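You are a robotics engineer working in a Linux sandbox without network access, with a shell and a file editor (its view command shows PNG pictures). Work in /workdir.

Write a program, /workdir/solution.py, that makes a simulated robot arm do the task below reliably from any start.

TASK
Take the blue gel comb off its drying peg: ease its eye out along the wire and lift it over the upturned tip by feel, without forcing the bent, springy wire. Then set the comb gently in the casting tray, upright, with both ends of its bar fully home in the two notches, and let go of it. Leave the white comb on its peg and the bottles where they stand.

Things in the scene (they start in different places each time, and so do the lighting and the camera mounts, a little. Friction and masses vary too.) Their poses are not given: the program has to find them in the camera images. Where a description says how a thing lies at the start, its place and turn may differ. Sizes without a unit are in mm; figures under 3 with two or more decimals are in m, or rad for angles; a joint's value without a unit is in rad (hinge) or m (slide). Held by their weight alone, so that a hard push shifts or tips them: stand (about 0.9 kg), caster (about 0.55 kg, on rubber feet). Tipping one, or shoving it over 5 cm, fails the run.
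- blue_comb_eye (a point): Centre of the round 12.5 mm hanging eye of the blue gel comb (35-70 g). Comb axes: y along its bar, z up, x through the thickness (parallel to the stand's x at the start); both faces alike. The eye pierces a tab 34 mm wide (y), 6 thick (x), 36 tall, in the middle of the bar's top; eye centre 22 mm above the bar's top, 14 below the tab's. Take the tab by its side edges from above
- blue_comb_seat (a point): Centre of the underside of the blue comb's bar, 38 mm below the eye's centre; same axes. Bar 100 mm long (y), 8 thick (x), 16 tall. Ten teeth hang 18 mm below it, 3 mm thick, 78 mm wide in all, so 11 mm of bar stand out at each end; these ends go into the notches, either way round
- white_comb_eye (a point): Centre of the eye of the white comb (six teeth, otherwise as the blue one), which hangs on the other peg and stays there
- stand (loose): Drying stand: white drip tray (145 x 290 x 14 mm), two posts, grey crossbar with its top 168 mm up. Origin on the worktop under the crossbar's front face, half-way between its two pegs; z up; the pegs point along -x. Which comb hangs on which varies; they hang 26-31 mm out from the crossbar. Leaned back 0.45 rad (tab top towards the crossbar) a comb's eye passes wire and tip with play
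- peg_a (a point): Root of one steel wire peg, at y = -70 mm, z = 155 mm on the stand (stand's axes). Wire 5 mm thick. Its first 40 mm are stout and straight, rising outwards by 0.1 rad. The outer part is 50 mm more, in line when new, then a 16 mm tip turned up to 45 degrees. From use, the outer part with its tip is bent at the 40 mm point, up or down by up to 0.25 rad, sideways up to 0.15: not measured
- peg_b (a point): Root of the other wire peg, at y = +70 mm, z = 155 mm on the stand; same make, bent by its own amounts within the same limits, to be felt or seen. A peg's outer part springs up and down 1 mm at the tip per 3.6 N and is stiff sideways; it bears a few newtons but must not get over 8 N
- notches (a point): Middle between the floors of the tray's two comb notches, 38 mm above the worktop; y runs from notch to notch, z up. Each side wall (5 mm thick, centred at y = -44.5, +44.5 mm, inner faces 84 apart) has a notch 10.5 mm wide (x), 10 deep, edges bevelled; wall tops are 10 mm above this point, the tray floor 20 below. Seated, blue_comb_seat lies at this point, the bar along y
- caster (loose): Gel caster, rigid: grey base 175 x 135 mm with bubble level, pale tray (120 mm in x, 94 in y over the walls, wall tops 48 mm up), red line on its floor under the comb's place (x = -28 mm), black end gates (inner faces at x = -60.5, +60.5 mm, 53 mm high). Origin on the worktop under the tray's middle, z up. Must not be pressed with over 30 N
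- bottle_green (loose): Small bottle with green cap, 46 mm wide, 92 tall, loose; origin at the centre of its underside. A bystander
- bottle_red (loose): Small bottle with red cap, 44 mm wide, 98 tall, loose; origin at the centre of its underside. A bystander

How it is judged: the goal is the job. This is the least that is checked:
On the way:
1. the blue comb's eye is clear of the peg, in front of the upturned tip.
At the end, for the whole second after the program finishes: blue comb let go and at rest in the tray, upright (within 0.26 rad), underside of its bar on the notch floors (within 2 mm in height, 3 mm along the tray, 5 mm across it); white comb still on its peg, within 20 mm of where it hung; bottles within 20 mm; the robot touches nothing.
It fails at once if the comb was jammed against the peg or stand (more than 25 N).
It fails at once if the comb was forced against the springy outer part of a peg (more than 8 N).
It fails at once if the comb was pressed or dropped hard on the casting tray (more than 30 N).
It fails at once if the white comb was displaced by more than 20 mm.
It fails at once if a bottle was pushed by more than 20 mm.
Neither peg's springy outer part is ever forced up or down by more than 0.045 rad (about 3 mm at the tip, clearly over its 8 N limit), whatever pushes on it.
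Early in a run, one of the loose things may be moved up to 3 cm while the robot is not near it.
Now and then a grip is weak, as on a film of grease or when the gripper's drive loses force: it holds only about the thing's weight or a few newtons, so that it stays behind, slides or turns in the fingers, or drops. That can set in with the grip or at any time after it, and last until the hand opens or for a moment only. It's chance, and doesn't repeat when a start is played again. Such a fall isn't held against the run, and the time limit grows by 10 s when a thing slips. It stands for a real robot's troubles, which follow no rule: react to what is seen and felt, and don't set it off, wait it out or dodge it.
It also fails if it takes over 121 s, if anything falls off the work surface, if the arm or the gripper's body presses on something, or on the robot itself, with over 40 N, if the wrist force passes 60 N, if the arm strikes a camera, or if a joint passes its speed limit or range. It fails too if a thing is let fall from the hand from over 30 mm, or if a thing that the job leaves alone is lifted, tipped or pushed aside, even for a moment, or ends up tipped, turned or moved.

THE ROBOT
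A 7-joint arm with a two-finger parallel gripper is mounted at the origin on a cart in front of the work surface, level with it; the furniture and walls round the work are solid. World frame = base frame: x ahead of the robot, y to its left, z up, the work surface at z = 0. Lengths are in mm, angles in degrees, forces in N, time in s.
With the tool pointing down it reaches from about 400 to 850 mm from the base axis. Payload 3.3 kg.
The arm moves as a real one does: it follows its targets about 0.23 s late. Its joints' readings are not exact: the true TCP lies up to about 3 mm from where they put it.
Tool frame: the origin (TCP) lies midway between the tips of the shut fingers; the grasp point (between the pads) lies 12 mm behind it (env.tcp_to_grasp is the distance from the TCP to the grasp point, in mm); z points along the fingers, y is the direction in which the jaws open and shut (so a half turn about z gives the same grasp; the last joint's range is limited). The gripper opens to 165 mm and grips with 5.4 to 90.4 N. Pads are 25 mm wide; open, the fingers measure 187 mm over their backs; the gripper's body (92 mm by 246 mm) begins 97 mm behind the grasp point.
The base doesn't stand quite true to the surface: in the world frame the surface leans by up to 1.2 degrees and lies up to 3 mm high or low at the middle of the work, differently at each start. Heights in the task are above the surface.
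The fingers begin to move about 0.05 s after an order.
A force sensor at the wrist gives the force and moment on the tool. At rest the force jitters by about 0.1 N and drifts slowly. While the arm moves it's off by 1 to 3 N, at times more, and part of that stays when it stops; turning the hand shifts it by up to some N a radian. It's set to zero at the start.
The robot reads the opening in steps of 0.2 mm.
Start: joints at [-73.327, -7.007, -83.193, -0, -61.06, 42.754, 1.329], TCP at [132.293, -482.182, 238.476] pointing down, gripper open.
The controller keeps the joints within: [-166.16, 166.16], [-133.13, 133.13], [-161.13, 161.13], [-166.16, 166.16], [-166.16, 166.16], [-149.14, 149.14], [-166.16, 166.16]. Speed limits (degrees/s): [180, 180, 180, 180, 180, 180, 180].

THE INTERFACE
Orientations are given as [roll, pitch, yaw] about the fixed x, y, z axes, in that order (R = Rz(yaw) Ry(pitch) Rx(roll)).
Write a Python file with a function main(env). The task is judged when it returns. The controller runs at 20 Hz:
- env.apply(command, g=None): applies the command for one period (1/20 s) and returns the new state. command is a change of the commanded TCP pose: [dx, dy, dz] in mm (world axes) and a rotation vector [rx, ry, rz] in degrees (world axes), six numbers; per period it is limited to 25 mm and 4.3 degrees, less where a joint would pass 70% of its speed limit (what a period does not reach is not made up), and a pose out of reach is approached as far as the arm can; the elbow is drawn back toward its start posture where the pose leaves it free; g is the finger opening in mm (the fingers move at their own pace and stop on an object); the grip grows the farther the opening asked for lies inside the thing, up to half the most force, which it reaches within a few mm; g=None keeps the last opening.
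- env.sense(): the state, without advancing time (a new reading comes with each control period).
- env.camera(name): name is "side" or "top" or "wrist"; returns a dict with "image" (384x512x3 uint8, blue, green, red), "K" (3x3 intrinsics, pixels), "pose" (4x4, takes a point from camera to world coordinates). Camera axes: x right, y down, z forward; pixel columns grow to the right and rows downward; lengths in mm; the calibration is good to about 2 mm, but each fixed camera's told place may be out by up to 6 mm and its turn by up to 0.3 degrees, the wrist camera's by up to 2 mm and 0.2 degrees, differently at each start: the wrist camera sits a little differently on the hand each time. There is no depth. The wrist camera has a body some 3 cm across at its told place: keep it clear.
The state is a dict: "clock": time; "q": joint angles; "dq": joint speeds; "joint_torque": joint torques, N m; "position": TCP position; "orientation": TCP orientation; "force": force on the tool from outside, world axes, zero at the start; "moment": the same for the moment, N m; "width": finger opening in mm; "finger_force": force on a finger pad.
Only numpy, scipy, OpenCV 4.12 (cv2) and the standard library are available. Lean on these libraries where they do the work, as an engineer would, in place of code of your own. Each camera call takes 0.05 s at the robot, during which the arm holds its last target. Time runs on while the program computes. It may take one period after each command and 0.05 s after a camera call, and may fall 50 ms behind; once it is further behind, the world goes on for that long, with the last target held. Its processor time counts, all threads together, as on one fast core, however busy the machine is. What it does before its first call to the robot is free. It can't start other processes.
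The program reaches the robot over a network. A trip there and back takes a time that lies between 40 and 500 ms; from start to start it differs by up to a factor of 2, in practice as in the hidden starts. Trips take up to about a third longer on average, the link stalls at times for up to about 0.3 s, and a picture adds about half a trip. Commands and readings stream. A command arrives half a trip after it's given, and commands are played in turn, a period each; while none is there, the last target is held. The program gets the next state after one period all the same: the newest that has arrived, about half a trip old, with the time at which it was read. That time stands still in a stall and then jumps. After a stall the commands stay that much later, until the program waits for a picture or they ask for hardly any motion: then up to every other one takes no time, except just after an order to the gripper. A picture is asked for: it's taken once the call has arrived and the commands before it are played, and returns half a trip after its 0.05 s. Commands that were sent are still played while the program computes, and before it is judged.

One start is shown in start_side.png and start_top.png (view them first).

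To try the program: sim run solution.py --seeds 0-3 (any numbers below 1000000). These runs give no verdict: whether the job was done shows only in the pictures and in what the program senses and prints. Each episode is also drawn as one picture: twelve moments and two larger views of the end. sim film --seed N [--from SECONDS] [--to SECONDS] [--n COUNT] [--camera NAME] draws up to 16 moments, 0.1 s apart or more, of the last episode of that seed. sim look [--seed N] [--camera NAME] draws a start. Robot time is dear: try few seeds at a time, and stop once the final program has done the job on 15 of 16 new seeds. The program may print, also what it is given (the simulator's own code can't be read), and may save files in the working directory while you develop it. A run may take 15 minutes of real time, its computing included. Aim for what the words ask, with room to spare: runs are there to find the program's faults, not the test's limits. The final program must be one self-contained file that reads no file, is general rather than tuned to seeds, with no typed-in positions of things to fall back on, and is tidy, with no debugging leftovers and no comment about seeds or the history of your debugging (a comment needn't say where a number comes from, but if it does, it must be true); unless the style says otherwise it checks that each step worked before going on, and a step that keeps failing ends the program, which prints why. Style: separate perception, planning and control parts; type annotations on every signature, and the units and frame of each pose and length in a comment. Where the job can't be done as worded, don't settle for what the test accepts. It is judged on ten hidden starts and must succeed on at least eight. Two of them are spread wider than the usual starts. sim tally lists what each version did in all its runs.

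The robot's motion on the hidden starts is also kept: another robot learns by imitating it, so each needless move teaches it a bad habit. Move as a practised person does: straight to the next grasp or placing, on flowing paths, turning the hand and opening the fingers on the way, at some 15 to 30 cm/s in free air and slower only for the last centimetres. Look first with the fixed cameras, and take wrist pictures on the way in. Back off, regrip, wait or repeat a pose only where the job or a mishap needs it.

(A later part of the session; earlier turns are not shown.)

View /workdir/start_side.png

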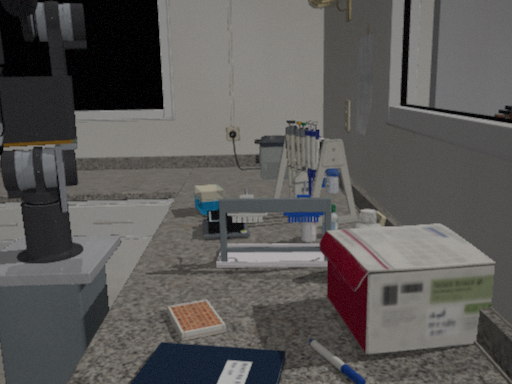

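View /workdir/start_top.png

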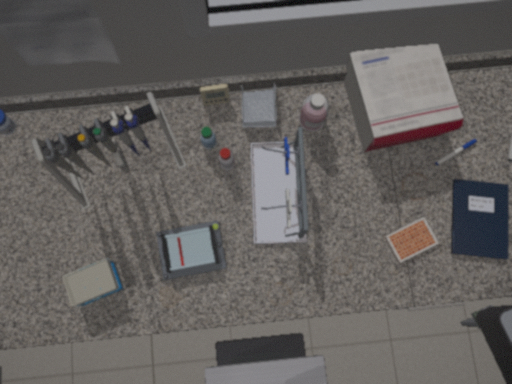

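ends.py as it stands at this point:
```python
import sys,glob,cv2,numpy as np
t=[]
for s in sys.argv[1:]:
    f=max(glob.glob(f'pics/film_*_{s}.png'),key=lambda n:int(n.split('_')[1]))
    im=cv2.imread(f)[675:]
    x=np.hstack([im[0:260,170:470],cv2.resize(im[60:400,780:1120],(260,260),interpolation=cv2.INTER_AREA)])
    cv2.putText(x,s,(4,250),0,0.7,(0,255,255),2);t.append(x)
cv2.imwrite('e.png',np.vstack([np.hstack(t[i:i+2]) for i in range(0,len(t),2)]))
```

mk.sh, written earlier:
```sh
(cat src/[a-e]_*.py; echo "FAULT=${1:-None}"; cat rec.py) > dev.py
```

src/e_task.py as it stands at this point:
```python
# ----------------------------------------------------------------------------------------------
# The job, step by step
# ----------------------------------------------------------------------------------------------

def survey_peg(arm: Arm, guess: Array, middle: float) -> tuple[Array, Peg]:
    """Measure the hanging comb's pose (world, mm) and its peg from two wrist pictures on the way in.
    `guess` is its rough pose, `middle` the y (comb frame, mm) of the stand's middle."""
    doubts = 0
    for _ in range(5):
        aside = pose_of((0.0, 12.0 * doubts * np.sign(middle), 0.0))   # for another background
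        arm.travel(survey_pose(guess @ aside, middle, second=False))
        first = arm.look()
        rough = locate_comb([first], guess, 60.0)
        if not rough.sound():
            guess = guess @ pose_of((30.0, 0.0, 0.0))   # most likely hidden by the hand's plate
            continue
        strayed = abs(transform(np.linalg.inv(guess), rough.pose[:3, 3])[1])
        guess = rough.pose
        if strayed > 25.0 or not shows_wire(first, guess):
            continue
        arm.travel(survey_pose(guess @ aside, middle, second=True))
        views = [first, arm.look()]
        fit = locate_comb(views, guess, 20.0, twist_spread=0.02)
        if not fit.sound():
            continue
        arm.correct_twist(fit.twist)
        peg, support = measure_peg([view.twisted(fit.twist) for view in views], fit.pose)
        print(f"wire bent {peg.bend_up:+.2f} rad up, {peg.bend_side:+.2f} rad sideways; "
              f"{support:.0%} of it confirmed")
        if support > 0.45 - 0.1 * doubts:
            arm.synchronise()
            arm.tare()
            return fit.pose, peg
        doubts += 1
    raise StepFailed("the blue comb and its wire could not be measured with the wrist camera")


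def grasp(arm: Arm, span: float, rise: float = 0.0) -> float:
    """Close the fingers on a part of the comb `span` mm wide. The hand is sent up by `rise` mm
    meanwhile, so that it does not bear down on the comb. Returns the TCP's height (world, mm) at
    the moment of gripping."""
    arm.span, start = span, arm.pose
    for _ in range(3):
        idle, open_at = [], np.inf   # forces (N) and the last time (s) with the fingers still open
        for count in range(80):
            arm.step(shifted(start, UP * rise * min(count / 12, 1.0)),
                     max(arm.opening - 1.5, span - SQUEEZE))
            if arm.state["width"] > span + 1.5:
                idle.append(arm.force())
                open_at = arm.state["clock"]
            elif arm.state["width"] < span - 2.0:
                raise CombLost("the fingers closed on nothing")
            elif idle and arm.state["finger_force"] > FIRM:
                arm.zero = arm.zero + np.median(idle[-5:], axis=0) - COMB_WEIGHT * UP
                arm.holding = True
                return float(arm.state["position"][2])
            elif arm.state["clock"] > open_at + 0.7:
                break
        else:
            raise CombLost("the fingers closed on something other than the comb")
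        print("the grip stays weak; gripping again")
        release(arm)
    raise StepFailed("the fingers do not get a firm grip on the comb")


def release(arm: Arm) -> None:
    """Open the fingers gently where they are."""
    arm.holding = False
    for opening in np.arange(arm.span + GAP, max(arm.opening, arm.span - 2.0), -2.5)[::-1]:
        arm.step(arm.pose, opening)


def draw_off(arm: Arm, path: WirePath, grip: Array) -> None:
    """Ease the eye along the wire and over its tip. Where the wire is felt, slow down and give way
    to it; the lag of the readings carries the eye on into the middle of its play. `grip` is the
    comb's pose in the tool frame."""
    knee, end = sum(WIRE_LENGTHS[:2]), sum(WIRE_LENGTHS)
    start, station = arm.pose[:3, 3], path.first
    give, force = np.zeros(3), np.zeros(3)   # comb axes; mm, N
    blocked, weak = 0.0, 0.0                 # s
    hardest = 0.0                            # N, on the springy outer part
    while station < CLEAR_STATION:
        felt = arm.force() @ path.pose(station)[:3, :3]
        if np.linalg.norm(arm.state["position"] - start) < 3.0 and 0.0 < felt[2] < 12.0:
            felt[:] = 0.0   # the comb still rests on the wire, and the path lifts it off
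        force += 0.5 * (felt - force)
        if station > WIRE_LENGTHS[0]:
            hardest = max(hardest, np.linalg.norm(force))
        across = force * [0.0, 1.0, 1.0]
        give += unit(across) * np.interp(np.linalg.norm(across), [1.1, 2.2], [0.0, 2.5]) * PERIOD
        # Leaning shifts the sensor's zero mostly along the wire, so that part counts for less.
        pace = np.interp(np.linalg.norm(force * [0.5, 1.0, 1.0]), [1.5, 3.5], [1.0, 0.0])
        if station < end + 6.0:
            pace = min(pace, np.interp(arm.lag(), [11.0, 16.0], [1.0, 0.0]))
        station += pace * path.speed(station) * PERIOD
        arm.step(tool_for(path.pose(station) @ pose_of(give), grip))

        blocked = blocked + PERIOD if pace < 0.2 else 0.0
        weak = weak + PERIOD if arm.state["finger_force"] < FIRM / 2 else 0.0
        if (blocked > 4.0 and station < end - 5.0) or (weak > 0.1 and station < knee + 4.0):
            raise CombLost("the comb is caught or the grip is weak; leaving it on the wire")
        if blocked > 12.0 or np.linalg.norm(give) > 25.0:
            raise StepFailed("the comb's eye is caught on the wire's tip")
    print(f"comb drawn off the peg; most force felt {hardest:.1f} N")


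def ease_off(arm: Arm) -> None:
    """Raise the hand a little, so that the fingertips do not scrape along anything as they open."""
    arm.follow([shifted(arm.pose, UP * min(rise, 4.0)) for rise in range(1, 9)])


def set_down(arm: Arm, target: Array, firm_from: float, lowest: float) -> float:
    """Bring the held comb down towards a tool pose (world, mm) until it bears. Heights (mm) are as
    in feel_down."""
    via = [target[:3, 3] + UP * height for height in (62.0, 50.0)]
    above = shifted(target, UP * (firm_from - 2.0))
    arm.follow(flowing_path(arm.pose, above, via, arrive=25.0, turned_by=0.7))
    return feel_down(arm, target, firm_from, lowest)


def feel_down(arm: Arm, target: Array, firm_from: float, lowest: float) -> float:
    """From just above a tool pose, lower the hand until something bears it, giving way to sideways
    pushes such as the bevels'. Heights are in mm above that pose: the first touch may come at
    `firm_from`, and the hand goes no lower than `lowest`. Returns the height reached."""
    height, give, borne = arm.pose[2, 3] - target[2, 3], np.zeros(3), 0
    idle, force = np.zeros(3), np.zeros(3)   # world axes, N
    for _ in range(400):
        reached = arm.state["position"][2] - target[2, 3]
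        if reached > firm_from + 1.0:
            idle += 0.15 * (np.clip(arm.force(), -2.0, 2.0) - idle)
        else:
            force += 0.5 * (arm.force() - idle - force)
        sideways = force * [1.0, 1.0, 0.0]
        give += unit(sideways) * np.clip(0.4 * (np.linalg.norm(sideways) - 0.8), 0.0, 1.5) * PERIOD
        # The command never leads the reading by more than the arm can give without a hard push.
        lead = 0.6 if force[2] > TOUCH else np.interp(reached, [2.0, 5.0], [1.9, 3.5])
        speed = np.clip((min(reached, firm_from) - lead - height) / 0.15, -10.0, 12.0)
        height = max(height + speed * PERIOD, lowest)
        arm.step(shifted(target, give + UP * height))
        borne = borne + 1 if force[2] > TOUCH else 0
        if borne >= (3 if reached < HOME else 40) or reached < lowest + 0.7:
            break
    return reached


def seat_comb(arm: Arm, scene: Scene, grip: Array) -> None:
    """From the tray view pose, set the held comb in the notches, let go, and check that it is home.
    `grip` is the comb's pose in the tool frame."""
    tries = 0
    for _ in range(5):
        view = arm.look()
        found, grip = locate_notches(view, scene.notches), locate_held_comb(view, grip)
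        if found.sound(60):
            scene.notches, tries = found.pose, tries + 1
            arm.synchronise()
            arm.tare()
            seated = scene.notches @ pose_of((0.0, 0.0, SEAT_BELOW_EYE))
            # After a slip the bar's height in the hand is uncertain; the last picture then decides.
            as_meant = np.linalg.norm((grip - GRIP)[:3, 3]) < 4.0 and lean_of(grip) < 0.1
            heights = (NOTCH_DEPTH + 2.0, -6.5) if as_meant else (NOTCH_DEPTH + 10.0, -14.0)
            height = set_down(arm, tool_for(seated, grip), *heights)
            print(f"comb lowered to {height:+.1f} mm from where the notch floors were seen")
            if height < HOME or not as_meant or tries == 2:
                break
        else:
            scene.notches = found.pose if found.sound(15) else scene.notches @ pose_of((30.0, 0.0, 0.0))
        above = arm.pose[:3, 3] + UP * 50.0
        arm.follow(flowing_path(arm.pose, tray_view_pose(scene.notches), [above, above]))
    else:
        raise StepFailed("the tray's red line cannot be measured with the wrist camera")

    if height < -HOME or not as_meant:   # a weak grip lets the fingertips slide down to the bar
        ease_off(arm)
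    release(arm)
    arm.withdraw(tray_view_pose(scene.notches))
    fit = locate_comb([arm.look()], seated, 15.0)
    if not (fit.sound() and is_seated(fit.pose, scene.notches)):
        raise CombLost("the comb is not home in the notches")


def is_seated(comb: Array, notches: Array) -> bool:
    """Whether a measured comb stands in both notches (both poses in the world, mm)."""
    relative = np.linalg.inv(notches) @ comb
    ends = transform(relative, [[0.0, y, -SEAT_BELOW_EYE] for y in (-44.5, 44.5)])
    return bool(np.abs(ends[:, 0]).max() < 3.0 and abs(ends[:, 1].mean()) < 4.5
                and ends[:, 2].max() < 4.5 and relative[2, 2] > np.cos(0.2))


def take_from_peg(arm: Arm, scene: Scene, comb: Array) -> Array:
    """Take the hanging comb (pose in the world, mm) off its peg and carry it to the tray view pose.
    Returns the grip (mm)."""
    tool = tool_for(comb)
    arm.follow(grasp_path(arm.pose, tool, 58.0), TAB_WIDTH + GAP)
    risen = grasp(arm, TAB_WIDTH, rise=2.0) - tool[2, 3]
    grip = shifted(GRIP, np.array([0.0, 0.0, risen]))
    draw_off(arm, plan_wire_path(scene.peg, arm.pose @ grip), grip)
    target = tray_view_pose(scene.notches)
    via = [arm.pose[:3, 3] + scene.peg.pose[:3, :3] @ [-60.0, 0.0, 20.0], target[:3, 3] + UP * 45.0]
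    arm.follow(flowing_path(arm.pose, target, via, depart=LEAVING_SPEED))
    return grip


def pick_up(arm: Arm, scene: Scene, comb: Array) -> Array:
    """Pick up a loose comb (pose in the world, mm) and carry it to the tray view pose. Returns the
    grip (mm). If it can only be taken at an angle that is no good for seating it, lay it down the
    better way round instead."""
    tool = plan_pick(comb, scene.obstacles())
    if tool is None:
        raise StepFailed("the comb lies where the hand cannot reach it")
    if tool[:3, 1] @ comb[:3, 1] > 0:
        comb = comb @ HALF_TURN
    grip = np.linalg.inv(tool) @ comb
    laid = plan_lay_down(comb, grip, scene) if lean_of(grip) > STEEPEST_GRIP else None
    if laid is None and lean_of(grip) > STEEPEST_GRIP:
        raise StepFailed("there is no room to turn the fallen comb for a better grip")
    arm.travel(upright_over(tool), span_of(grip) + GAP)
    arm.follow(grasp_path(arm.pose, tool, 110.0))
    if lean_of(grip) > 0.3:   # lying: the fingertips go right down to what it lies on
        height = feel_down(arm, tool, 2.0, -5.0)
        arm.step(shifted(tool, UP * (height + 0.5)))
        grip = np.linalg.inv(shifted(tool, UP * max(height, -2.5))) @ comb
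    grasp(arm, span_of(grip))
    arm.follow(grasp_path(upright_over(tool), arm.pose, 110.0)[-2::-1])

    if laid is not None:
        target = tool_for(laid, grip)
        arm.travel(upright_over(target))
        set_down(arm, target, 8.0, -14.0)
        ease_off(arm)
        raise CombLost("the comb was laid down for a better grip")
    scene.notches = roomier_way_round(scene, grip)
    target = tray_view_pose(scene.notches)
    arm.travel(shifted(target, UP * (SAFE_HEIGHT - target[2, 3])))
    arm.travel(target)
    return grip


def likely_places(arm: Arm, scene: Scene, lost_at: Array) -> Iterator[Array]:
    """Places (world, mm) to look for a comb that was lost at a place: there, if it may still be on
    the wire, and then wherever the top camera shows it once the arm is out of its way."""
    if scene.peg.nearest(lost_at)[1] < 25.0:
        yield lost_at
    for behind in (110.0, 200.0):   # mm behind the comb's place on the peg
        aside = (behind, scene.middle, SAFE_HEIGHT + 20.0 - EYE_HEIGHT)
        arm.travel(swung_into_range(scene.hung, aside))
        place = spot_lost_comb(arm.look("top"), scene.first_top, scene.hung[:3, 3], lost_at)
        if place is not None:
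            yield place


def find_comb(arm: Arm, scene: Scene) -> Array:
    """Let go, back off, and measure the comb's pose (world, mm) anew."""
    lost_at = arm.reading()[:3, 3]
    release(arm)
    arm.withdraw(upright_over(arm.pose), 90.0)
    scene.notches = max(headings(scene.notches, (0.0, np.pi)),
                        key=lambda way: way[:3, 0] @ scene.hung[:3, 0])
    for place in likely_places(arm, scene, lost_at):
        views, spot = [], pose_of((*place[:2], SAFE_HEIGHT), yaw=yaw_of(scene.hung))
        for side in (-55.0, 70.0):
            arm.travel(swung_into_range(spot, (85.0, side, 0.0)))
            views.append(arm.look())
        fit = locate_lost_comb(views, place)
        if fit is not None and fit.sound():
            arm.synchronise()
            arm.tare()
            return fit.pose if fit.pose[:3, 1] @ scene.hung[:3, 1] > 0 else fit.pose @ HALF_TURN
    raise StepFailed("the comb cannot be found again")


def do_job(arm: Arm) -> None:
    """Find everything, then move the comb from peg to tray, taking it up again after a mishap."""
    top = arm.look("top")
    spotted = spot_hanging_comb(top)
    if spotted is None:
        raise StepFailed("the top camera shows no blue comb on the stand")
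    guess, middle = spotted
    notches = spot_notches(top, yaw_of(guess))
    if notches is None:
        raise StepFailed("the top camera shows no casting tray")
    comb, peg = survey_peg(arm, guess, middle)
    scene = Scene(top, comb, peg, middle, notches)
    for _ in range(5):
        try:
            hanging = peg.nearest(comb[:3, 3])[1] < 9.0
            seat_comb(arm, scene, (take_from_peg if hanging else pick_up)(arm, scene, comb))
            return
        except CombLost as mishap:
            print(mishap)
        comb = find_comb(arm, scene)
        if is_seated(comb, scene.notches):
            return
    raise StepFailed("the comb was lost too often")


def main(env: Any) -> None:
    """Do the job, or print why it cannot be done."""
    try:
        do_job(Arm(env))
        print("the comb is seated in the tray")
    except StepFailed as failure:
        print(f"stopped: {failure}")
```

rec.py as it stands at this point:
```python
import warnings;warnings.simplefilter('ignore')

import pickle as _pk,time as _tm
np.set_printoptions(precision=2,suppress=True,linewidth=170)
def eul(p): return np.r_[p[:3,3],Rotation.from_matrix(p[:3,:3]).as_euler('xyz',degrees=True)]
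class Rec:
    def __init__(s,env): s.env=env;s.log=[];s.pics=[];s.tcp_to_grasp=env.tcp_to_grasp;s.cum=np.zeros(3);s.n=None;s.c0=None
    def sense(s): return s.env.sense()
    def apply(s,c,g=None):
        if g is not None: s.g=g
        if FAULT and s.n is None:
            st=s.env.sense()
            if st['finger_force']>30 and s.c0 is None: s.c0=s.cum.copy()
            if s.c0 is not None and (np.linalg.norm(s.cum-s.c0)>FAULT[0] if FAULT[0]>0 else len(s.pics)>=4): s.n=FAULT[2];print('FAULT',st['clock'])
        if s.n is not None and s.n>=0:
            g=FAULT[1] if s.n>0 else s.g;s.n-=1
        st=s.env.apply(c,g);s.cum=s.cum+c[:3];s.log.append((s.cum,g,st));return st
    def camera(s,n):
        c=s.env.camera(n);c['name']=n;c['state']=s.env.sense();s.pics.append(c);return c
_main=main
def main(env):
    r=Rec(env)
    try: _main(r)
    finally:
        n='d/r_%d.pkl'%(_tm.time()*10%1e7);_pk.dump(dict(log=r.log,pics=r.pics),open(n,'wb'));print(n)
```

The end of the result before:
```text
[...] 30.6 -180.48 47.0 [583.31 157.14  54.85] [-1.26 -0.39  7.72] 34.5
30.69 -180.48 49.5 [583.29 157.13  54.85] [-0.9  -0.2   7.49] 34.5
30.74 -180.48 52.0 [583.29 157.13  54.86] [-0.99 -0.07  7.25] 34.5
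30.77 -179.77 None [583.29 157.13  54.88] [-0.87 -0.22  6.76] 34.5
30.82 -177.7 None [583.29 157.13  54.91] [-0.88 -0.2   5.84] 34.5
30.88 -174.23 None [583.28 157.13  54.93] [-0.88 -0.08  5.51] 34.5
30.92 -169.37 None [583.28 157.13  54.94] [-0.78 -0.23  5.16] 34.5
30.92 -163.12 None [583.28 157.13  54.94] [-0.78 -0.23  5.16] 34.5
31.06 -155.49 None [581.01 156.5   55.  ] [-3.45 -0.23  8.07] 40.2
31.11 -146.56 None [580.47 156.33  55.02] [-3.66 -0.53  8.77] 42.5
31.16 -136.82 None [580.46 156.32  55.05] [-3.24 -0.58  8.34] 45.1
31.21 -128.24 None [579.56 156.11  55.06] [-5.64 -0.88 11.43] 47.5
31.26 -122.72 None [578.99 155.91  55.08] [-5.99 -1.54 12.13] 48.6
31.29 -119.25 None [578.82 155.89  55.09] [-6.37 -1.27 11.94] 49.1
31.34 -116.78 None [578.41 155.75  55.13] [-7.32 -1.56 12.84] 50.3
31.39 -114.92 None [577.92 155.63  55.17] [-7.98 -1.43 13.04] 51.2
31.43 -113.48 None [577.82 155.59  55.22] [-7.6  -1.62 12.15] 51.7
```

```bash
cd /workdir; python3 - <<'E'
def sub(f,a,b):
    s=open(f).read(); assert s.count(a)==1,(f,a,s.count(a)); open(f,'w').write(s.replace(a,b))
E='src/e_task.py'
sub(E,'''    """Raise the hand a little, so that the fingertips do not scrape along anything as they open."""
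    arm.follow([shifted(arm.pose, UP * min(rise, 4.0)) for rise in range(1, 9)])
''','''    """Raise the hand by up to 4 mm until it bears on nothing, so that the fingertips do not scrape
    along anything as they open."""
    start = arm.pose
    for count in range(1, 40):
        if arm.force()[2] < TOUCH / 2:
            return
        arm.step(shifted(start, UP * min(count, 4.0)))
''')
E
sh mk.sh; python3 - <<'E'
s=open('/workdir/dev.py').read()
s=s.replace("+ 2.0, -6.5)","+ 2.0, -14.0)")
s=s.replace("        st=s.env.apply(c,g);","        if len(s.pics)==4 and s.g<34.6 and s.env.sense()['position'][2]<72: g=34.6\n        st=s.env.apply(c,g);")
open('/workdir/dev.py','w').write(s)
E
sim run dev.py --seeds 1011; python3 - <<'E'
import pickle,numpy as np,glob,os
np.set_printoptions(precision=2,suppress=True,linewidth=170)
d=pickle.load(open(max(glob.glob('/workdir/d/r_*.pkl'),key=os.path.getmtime),'rb'))
for c,g,s in d['log'][-76::2]: print(round(s['clock'],2),c[2].round(2),g,np.array(s['position']),np.array(s['force']),round(s['width'],1))
E
```

```text
seed 1011: ran (35.11 s, 0.52 s of it while the program computed)
  peaks (forces smoothed over 0.04 s; joint_speed as a share of its limit): {'wrist_N': 7.84, 'joint_speed': 0.31}
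  printed:
    wire bent +0.28 rad up, +0.01 rad sideways; 85% of it confirmed
    comb drawn off the peg; most force felt 0.9 N
    comb lowered to -10.9 mm from where the notch floors were seen
    the comb is seated in the tray
    d/r_2173126.pkl
seed 1011 drawn, picture: /workdir/pics/film_58_1011.png
1 run
29.03 -184.05 34.6 [583.26 157.13  56.02] [-0.46 -0.4  -0.08] 34.5
29.13 -184.29 34.6 [583.25 157.12  55.76] [-0.31 -0.58 -0.04] 34.5
29.23 -184.52 34.6 [583.25 157.12  55.55] [-0.47 -0.48 -0.1 ] 34.5
29.36 -184.76 34.6 [583.25 157.13  55.28] [-0.51 -0.56 -0.24] 34.5
29.44 -184.99 34.6 [583.27 157.13  55.12] [-0.51 -0.36  0.54] 34.5
29.52 -185.16 34.6 [583.27 157.13  55.1 ] [-0.47 -0.33  0.95] 34.5
29.62 -185.25 34.6 [583.27 157.13  55.07] [-0.64 -0.35  1.53] 34.5
29.73 -185.31 34.6 [583.27 157.13  55.03] [-0.71 -0.22  2.76] 34.5
29.77 -184.92 34.6 [583.28 157.13  55.  ] [-0.73 -0.2   3.43] 34.5
29.87 -184.48 34.6 [583.28 157.11  54.95] [-0.95 -0.16  4.87] 34.5
29.98 -182.48 34.6 [583.29 157.1   54.91] [-0.98 -0.13  6.06] 34.5
30.16 -180.48 34.6 [583.3  157.11  54.87] [-1.15 -0.22  7.04] 34.5
30.26 -180.48 34.6 [583.31 157.11  54.85] [-1.35 -0.14  7.58] 34.5
30.36 -180.48 34.6 [583.31 157.1   54.85] [-1.43 -0.16  7.66] 34.5
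30.44 -180.48 34.6 [583.31 157.11  54.85] [-1.3  -0.21  7.69] 34.5
30.51 -180.48 34.6 [583.31 157.11  54.85] [-1.49 -0.17  7.66] 34.5
30.6 -180.48 34.6 [583.31 157.11  54.85] [-1.29 -0.32  7.75] 34.5
30.74 -180.48 34.6 [583.29 157.1   54.86] [-1.02 -0.    7.27] 34.5
30.82 -180.48 34.6 [583.29 157.1   54.91] [-0.91 -0.12  5.87] 34.5
30.92 -180.48 34.6 [583.29 157.1   54.93] [-0.81 -0.16  5.19] 34.5
31.06 -180.48 34.6 [583.29 157.1   54.95] [-0.7  -0.04  4.73] 34.5
31.16 -180.48 34.6 [583.25 157.09  55.06] [0.06 0.1  1.94] 34.5
31.26 -180.48 34.6 [582.6 156.9  55.2] [-0.03 -0.34  0.36] 34.5
31.34 -180.48 39.5 [582.19 156.79  55.42] [-0.26 -0.13 -0.43] 34.5
31.43 -180.48 44.5 [582.38 156.84  55.89] [-0.44 -0.23 -0.17] 34.5
31.52 -180.48 49.5 [582.64 156.92  56.47] [-0.38  0.03  0.04] 34.5
31.62 -179.77 None [582.81 156.96  57.03] [-0.43  0.1  -0.13] 34.5
31.76 -174.23 None [583.07 157.04  57.59] [-0.37  0.2  -0.14] 34.5
31.82 -163.13 None [583.16 157.07  57.74] [-0.21  0.19 -0.03] 35.5
31.95 -146.57 None [583.29 157.1   57.99] [-0.47  0.17  0.02] 41.4
32.06 -128.24 None [583.3  157.11  58.03] [-0.44  0.08 -0.06] 45.6
32.16 -119.23 None [583.3  157.11  58.04] [-0.45 -0.03 -0.11] 50.3
32.26 -114.88 None [583.25 157.09  58.21] [-0.49 -0.01 -0.5 ] 51.7
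32.33 -112.37 None [583.06 157.04  59.3 ] [-0.42 -0.04 -0.45] 51.9
32.42 -111.17 None [582.89 157.    63.2 ] [ 0.41 -0.39 -1.17] 51.9
32.52 -111.02 None [583.   156.81  71.86] [ 0.08  0.04 -1.7 ] 51.9
32.67 -111.02 None [584.65 153.24  91.73] [-1.23  1.87 -0.55] 51.9
32.76 -111.02 None [587.86 143.23 104.68] [0.68 0.68 1.11] 51.9
```

```bash
cd /workdir; cat src/[a-e]_*.py > solution.py; sed -n '/^def ease_off/,/^def is_seated/p' solution.py; sim run solution.py --seeds 2000-2003 | grep -v drawn
```

```text
def ease_off(arm: Arm) -> None:
    """Raise the hand by up to 4 mm until it bears on nothing, so that the fingertips do not scrape
    along anything as they open."""
    start = arm.pose
    for count in range(1, 40):
        if arm.force()[2] < TOUCH / 2:
            return
        arm.step(shifted(start, UP * min(count, 4.0)))


def set_down(arm: Arm, target: Array, firm_from: float, lowest: float) -> float:
    """Bring the held comb down towards a tool pose (world, mm) until it bears. Heights (mm) are as
    in feel_down."""
    via = [target[:3, 3] + UP * height for height in (62.0, 50.0)]
    above = shifted(target, UP * (firm_from - 2.0))
    arm.follow(flowing_path(arm.pose, above, via, arrive=25.0, turned_by=0.7))
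    return feel_down(arm, target, firm_from, lowest)


def feel_down(arm: Arm, target: Array, firm_from: float, lowest: float) -> float:
    """From just above a tool pose, lower the hand until something bears it, giving way to sideways
    pushes such as the bevels'. Heights are in mm above that pose: the first touch may come at
    `firm_from`, and the hand goes no lower than `lowest`. Returns the height reached."""
    height, give, borne = arm.pose[2, 3] - target[2, 3], np.zeros(3), 0
    idle, force = np.zeros(3), np.zeros(3)   # world axes, N
    for _ in range(400):
        reached = arm.state["position"][2] - target[2, 3]
        if reached > firm_from + 1.0:
            idle += 0.15 * (np.clip(arm.force(), -2.0, 2.0) - idle)
        else:
            force += 0.5 * (arm.force() - idle - force)
        sideways = force * [1.0, 1.0, 0.0]
        give += unit(sideways) * np.clip(0.4 * (np.linalg.norm(sideways) - 0.8), 0.0, 1.5) * PERIOD
        # The command never leads the reading by more than the arm can give without a hard push.
        lead = 0.6 if force[2] > TOUCH else np.interp(reached, [2.0, 5.0], [1.9, 3.5])
        speed = np.clip((min(reached, firm_from) - lead - height) / 0.15, -10.0, 12.0)
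        height = max(height + speed * PERIOD, lowest)
        arm.step(shifted(target, give + UP * height))
        borne = borne + 1 if force[2] > TOUCH else 0
        if borne >= (3 if reached < HOME else 40) or reached < lowest + 0.7:
            break
    return reached


def seat_comb(arm: Arm, scene: Scene, grip: Array) -> None:
    """From the tray view pose, set the held comb in the notches, let go, and check that it is home.
    `grip` is the comb's pose in the tool frame."""
    tries = 0
    for _ in range(5):
        view = arm.look()
        found, grip = locate_notches(view, scene.notches), locate_held_comb(view, grip)
        if found.sound(60):
            scene.notches, tries = found.pose, tries + 1
            arm.synchronise()
            arm.tare()
            seated = scene.notches @ pose_of((0.0, 0.0, SEAT_BELOW_EYE))
            # After a slip the bar's height in the hand is uncertain; the last picture then decides.
            as_meant = np.linalg.norm((grip - GRIP)[:3, 3]) < 4.0 and lean_of(grip) < 0.1
            heights = (NOTCH_DEPTH + 2.0, -6.5) if as_meant else (NOTCH_DEPTH + 10.0, -14.0)
            height = set_down(arm, tool_for(seated, grip), *heights)
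            print(f"comb lowered to {height:+.1f} mm from where the notch floors were seen")
            if height < HOME or not as_meant or tries == 2:
                break
        else:
            scene.notches = found.pose if found.sound(15) else scene.notches @ pose_of((30.0, 0.0, 0.0))
        above = arm.pose[:3, 3] + UP * 50.0
        arm.follow(flowing_path(arm.pose, tray_view_pose(scene.notches), [above, above]))
    else:
        raise StepFailed("the tray's red line cannot be measured with the wrist camera")

    if height < -HOME or not as_meant:   # a weak grip lets the fingertips slide down to the bar
        ease_off(arm)
    release(arm)
    arm.withdraw(tray_view_pose(scene.notches))
    fit = locate_comb([arm.look()], seated, 15.0)
    if not (fit.sound() and is_seated(fit.pose, scene.notches)):
        raise CombLost("the comb is not home in the notches")


def is_seated(comb: Array, notches: Array) -> bool:
seed 2000: ran (29.93 s, 0.57 s of it while the program computed)
  peaks (forces smoothed over 0.04 s; joint_speed as a share of its limit): {'wrist_N': 9.06, 'joint_speed': 0.33}
  printed:
    wire bent +0.06 rad up, -0.14 rad sideways; 92% of it confirmed
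    comb lowered to -1.9 mm from where the notch floors were seen
    the comb is seated in the tray
seed 2001: ran (29.96 s, 0.5 s of it while the program computed)
  peaks (forces smoothed over 0.04 s; joint_speed as a share of its limit): {'wrist_N': 8.12, 'joint_speed': 0.32}
  printed:
    wire bent +0.02 rad up, -0.09 rad sideways; 74% of it confirmed
    comb lowered to -0.8 mm from where the notch floors were seen
    the comb is seated in the tray
seed 2002: ran (32.67 s, 0.75 s of it while the program computed)
  peaks (forces smoothed over 0.04 s; joint_speed as a share of its limit): {'wrist_N': 8.61, 'joint_speed': 0.26}
  printed:
    wire bent -0.07 rad up, +0.06 rad sideways; 46% of it confirmed
    comb lowered to -2.4 mm from where the notch floors were seen
    the comb is seated in the tray
seed 2003: ran (27.67 s, 0.59 s of it while the program computed)
  peaks (forces smoothed over 0.04 s; joint_speed as a share of its limit): {'wrist_N': 7.79, 'joint_speed': 0.29}
  printed:
    wire bent +0.04 rad up, -0.02 rad sideways; 87% of it confirmed
    comb lowered to -1.3 mm from where the notch floors were seen
    the comb is seated in the tray
4 run
```

```bash
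cd /workdir; sim run solution.py --seeds 2004-2007 | grep -v picture:; python3 ends.py $(seq 2000 2007)
```

```text
seed 2004: ran (30.44 s, 0.53 s of it while the program computed)
  peaks (forces smoothed over 0.04 s; joint_speed as a share of its limit): {'wrist_N': 10.07, 'joint_speed': 0.3}
  printed:
    wire bent -0.21 rad up, -0.02 rad sideways; 59% of it confirmed
    comb drawn off the peg; most force felt 0.9 N
    comb lowered to -1.6 mm from where the notch floors were seen
    the comb is seated in the tray
seed 2005: ran (29.71 s, 0.5 s of it while the program computed)
  peaks (forces smoothed over 0.04 s; joint_speed as a share of its limit): {'wrist_N': 9.02, 'joint_speed': 0.36}
  printed:
    wire bent -0.21 rad up, -0.01 rad sideways; 87% of it confirmed
    comb drawn off the peg; most force felt 0.6 N
    comb lowered to -1.4 mm from where the notch floors were seen
    the comb is seated in the tray
seed 2006: ran (27.18 s, 0.46 s of it while the program computed)
  peaks (forces smoothed over 0.04 s; joint_speed as a share of its limit): {'wrist_N': 10.5, 'joint_speed': 0.3}
  printed:
    wire bent +0.23 rad up, +0.02 rad sideways; 87% of it confirmed
    comb drawn off the peg; most force felt 1.3 N
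    comb lowered to -1.2 mm from where the notch floors were seen
    the comb is seated in the tray
seed 2007: ran (32.5 s, 0.49 s of it while the program computed)
  peaks (forces smoothed over 0.04 s; joint_speed as a share of its limit): {'wrist_N': 2.19, 'joint_speed': 0.32}
  printed:
    wire bent +0.04 rad up, +0.13 rad sideways; 82% of it confirmed
    comb drawn off the peg; most force felt 1.0 N
    comb lowered to -5.8 mm from where the notch floors were seen
    the comb is seated in the tray
4 run
```

View /workdir/e.png

```bash
cd /workdir; sim tally | tail -1; sim film --seed 2007 --from 20 --to 31 --n 12 --camera wrist
```

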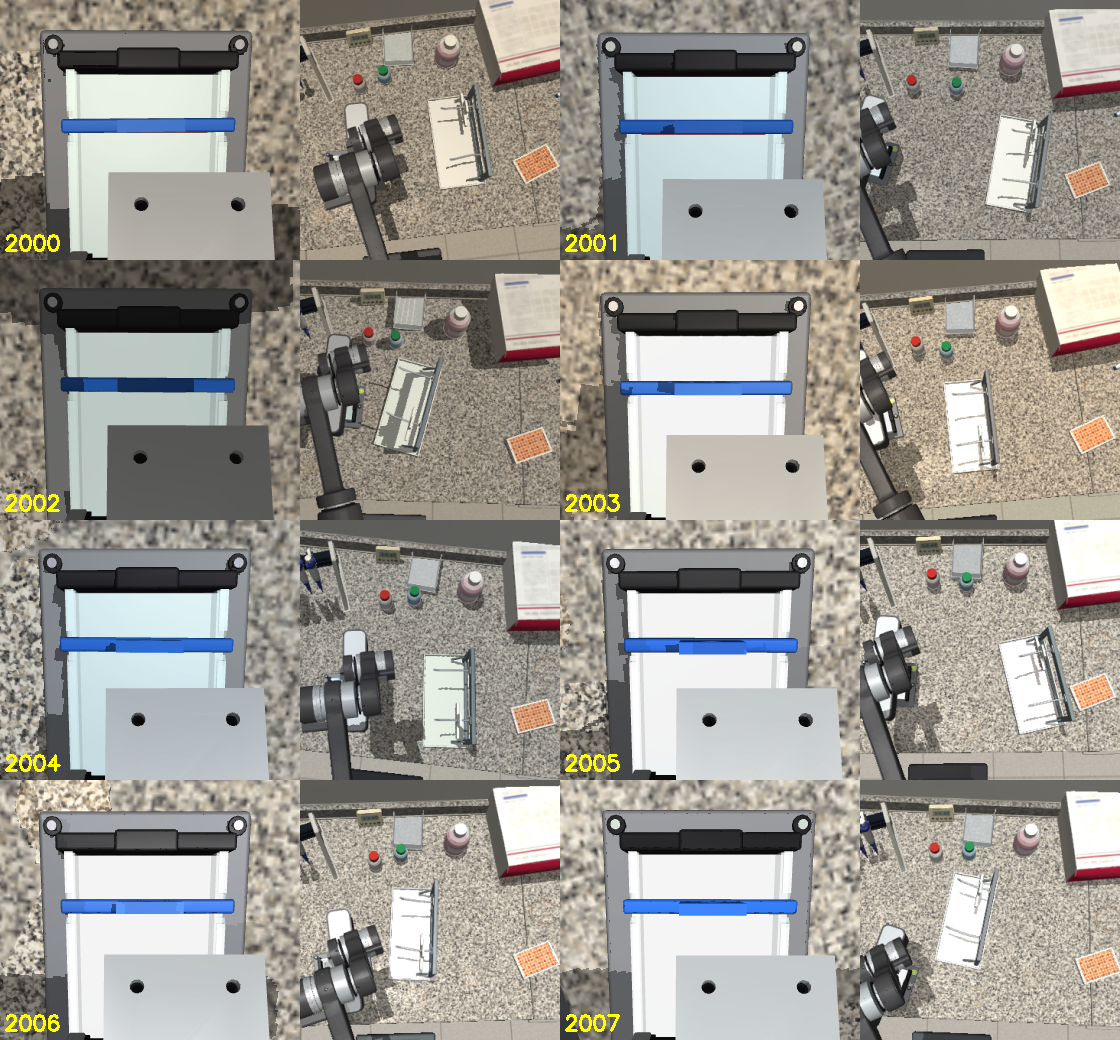

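```text
version 27, solution.py as it stands: 8 runs, on seeds 2000-2007; peak wrist force 10 N, highest fall 0 mm, largest shift of a thing to be left alone 0 mm
picture: /workdir/pics/part_4_2007.png
```

View /workdir/pics/part_4_2007.png

```bash
cd /workdir; sim run solution.py --seeds 2008-2011 | grep -v picture:
```

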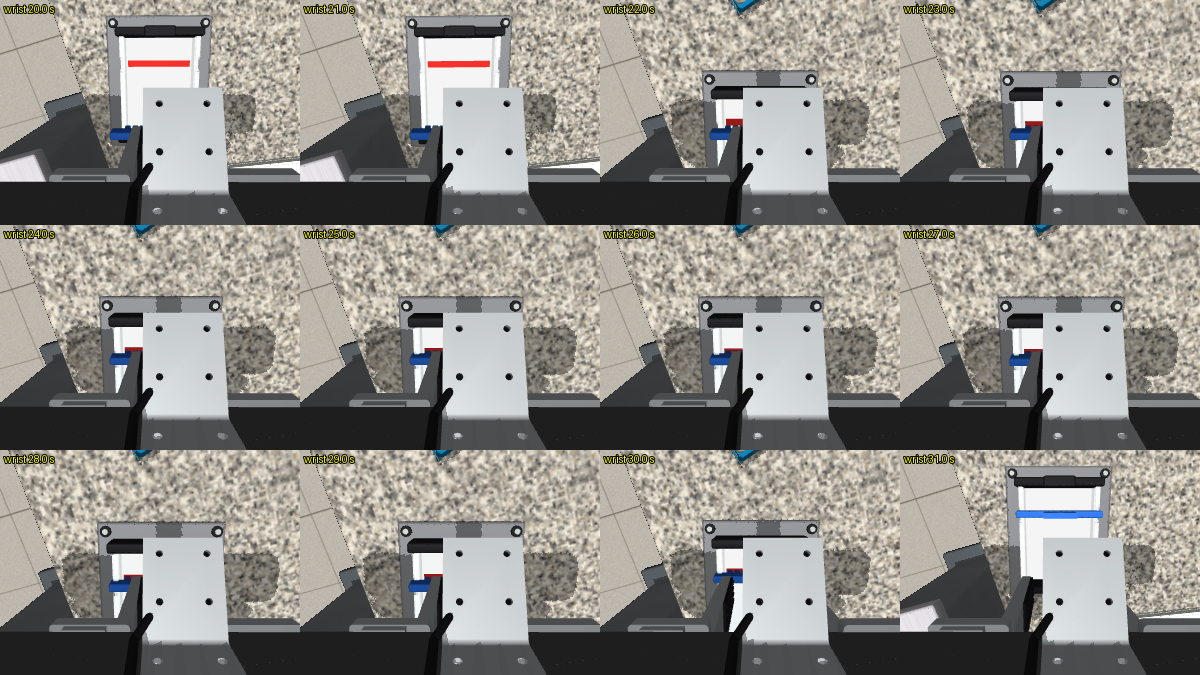

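```text
seed 2008: ran (28.77 s, 0.44 s of it while the program computed)
  peaks (forces smoothed over 0.04 s; joint_speed as a share of its limit): {'wrist_N': 8.93, 'joint_speed': 0.31}
  printed:
    wire bent +0.14 rad up, -0.12 rad sideways; 90% of it confirmed
    comb drawn off the peg; most force felt 1.0 N
    comb lowered to -1.6 mm from where the notch floors were seen
    the comb is seated in the tray
seed 2009: ran (31.77 s, 0.47 s of it while the program computed)
  peaks (forces smoothed over 0.04 s; joint_speed as a share of its limit): {'wrist_N': 9.61, 'joint_speed': 0.35}
  printed:
    wire bent -0.06 rad up, -0.06 rad sideways; 87% of it confirmed
    comb drawn off the peg; most force felt 1.1 N
    comb lowered to -0.7 mm from where the notch floors were seen
    the comb is seated in the tray
seed 2010: ran (27.18 s, 0.48 s of it while the program computed)
  peaks (forces smoothed over 0.04 s; joint_speed as a share of its limit): {'wrist_N': 9.07, 'joint_speed': 0.43}
  printed:
    wire bent +0.19 rad up, -0.08 rad sideways; 87% of it confirmed
    comb drawn off the peg; most force felt 0.9 N
    comb lowered to -2.7 mm from where the notch floors were seen
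    the comb is seated in the tray
seed 2011: ran (29.63 s, 0.45 s of it while the program computed)
  peaks (forces smoothed over 0.04 s; joint_speed as a share of its limit): {'wrist_N': 8.24, 'joint_speed': 0.33}
  printed:
    wire bent +0.10 rad up, -0.05 rad sideways; 90% of it confirmed
    comb drawn off the peg; most force felt 0.8 N
    comb lowered to -1.2 mm from where the notch floors were seen
    the comb is seated in the tray
4 run
```

```bash
cd /workdir; sim run solution.py --seeds 2012-2015 | grep -v picture:; python3 ends.py $(seq 2008 2015); sim tally
```

```text
seed 2012: ran (29.62 s, 0.48 s of it while the program computed)
  peaks (forces smoothed over 0.04 s; joint_speed as a share of its limit): {'wrist_N': 10.38, 'joint_speed': 0.38}
  printed:
    wire bent +0.16 rad up, +0.03 rad sideways; 95% of it confirmed
    comb drawn off the peg; most force felt 0.7 N
    comb lowered to -1.9 mm from where the notch floors were seen
    the comb is seated in the tray
seed 2013: ran (29.64 s, 0.5 s of it while the program computed)
  peaks (forces smoothed over 0.04 s; joint_speed as a share of its limit): {'wrist_N': 8.5, 'joint_speed': 0.38}
  printed:
    wire bent +0.17 rad up, -0.01 rad sideways; 87% of it confirmed
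    comb drawn off the peg; most force felt 1.0 N
    comb lowered to -0.6 mm from where the notch floors were seen
    the comb is seated in the tray
seed 2014: ran (26.32 s, 0.53 s of it while the program computed)
  peaks (forces smoothed over 0.04 s; joint_speed as a share of its limit): {'wrist_N': 13.0, 'joint_speed': 0.29}
  printed:
    wire bent +0.27 rad up, -0.08 rad sideways; 85% of it confirmed
    comb drawn off the peg; most force felt 0.8 N
    comb lowered to -0.4 mm from where the notch floors were seen
    the comb is seated in the tray
seed 2015: ran (26.95 s, 0.52 s of it while the program computed)
  peaks (forces smoothed over 0.04 s; joint_speed as a share of its limit): {'wrist_N': 9.58, 'joint_speed': 0.54}
  printed:
    wire bent +0.13 rad up, +0.04 rad sideways; 92% of it confirmed
    comb drawn off the peg; most force felt 0.9 N
    comb lowered to -2.8 mm from where the notch floors were seen
    the comb is seated in the tray
4 run
versions 1-15: 36 runs
version 16, dev.py: 1 runs, on seeds 36; peak wrist force 9 N, highest fall 37 mm, largest shift of a thing to be left alone 0 mm
version 17, dev.py: 1 runs, on seeds 34; peak wrist force 31 N, highest fall 120 mm, largest shift of a thing to be left alone 0 mm
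version 18, dev.py: 1 runs, on seeds 34; peak wrist force 11 N, highest fall 0 mm, largest shift of a thing to be left alone 0 mm
version 19, dev.py: 1 runs, on seeds 37; peak wrist force 2 N, highest fall 2 mm, largest shift of a thing to be left alone 0 mm
version 20, dev.py: 1 runs, on seeds 38; peak wrist force 9 N, highest fall 0 mm, largest shift of a thing to be left alone 0 mm
version 21, dev.py: 2 runs, on seeds 40-41; peak wrist force 7 N, highest fall 0 mm, largest shift of a thing to be left alone 0 mm
version 22, solution.py: 4 runs, on seeds 1000-1003; peak wrist force 9 N, highest fall 1 mm, largest shift of a thing to be left alone 0 mm
version 23, dev.py: 1 runs, on seeds 1002; peak wrist force 9 N, highest fall 0 mm, largest shift of a thing to be left alone 0 mm
version 24, solution.py: 8 runs, on seeds 1004-1011; peak wrist force 27 N, highest fall 0 mm, largest shift of a thing to be left alone 0 mm
version 25, dev.py: 1 runs, on seeds 1011; peak wrist force 15 N, highest fall 1 mm, largest shift of a thing to be left alone 0 mm
version 26, dev.py: 1 runs, on seeds 1011; peak wrist force 8 N, highest fall 0 mm, largest shift of a thing to be left alone 0 mm
version 27, solution.py as it stands: 16 runs, on seeds 2000-2015; peak wrist force 13 N, highest fall 0 mm, largest shift of a thing to be left alone 0 mm
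```

View /workdir/e.png

```bash
cd /workdir; grep -n -i "dbg\|seed\|open(\|pickle\|todo" solution.py; grep -n "print(" solution.py; cat src/[a-e]_*.py | cmp - solution.py && echo same
```

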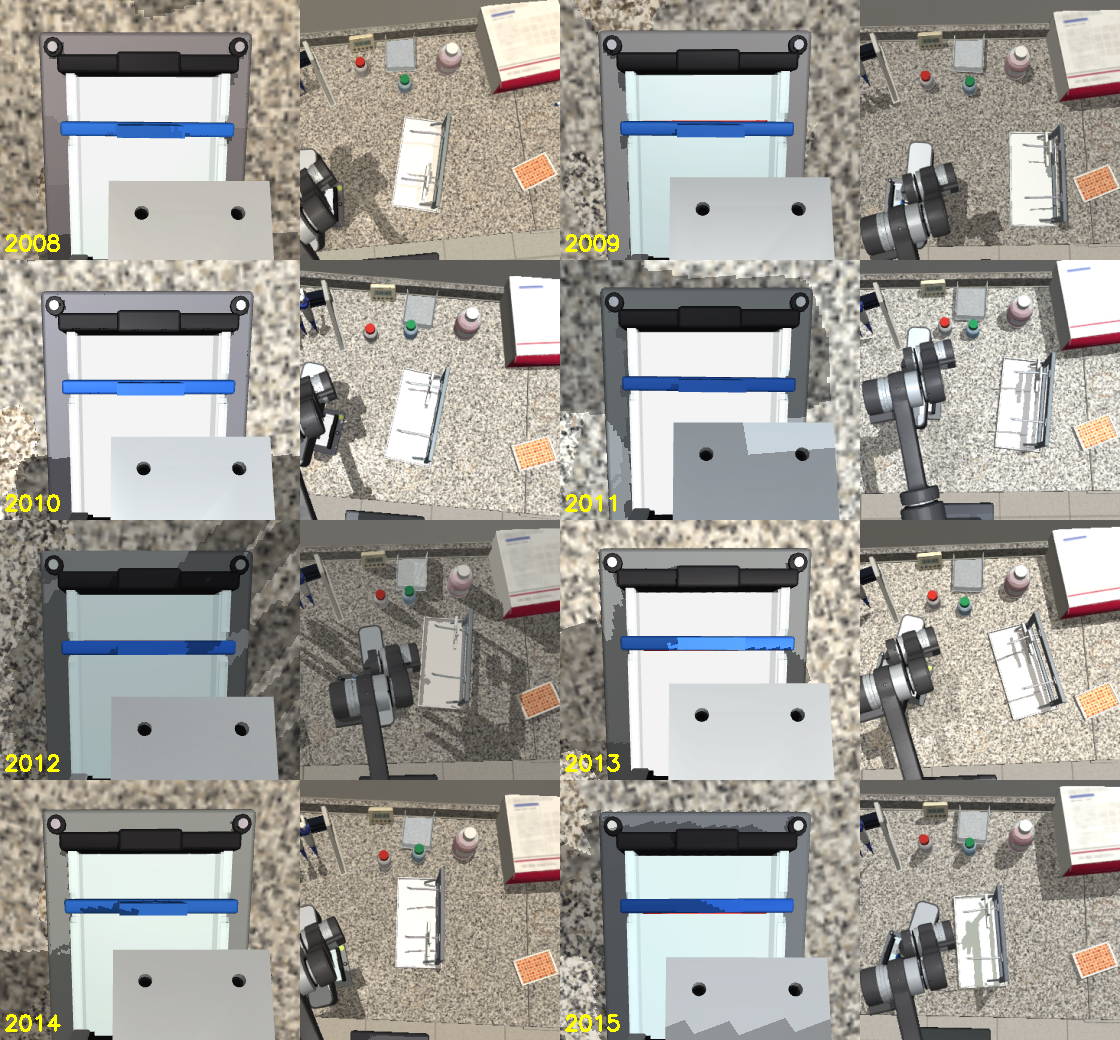

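```text
1086:        print(f"wire bent {peg.bend_up:+.2f} rad up, {peg.bend_side:+.2f} rad sideways; "
1119:        print("the grip stays weak; gripping again")
1162:    print(f"comb drawn off the peg; most force felt {hardest:.1f} N")
1225:            print(f"comb lowered to {height:+.1f} mm from where the notch floors were seen")
1352:            print(mishap)
1363:        print("the comb is seated in the tray")
1365:        print(f"stopped: {failure}")
same
```

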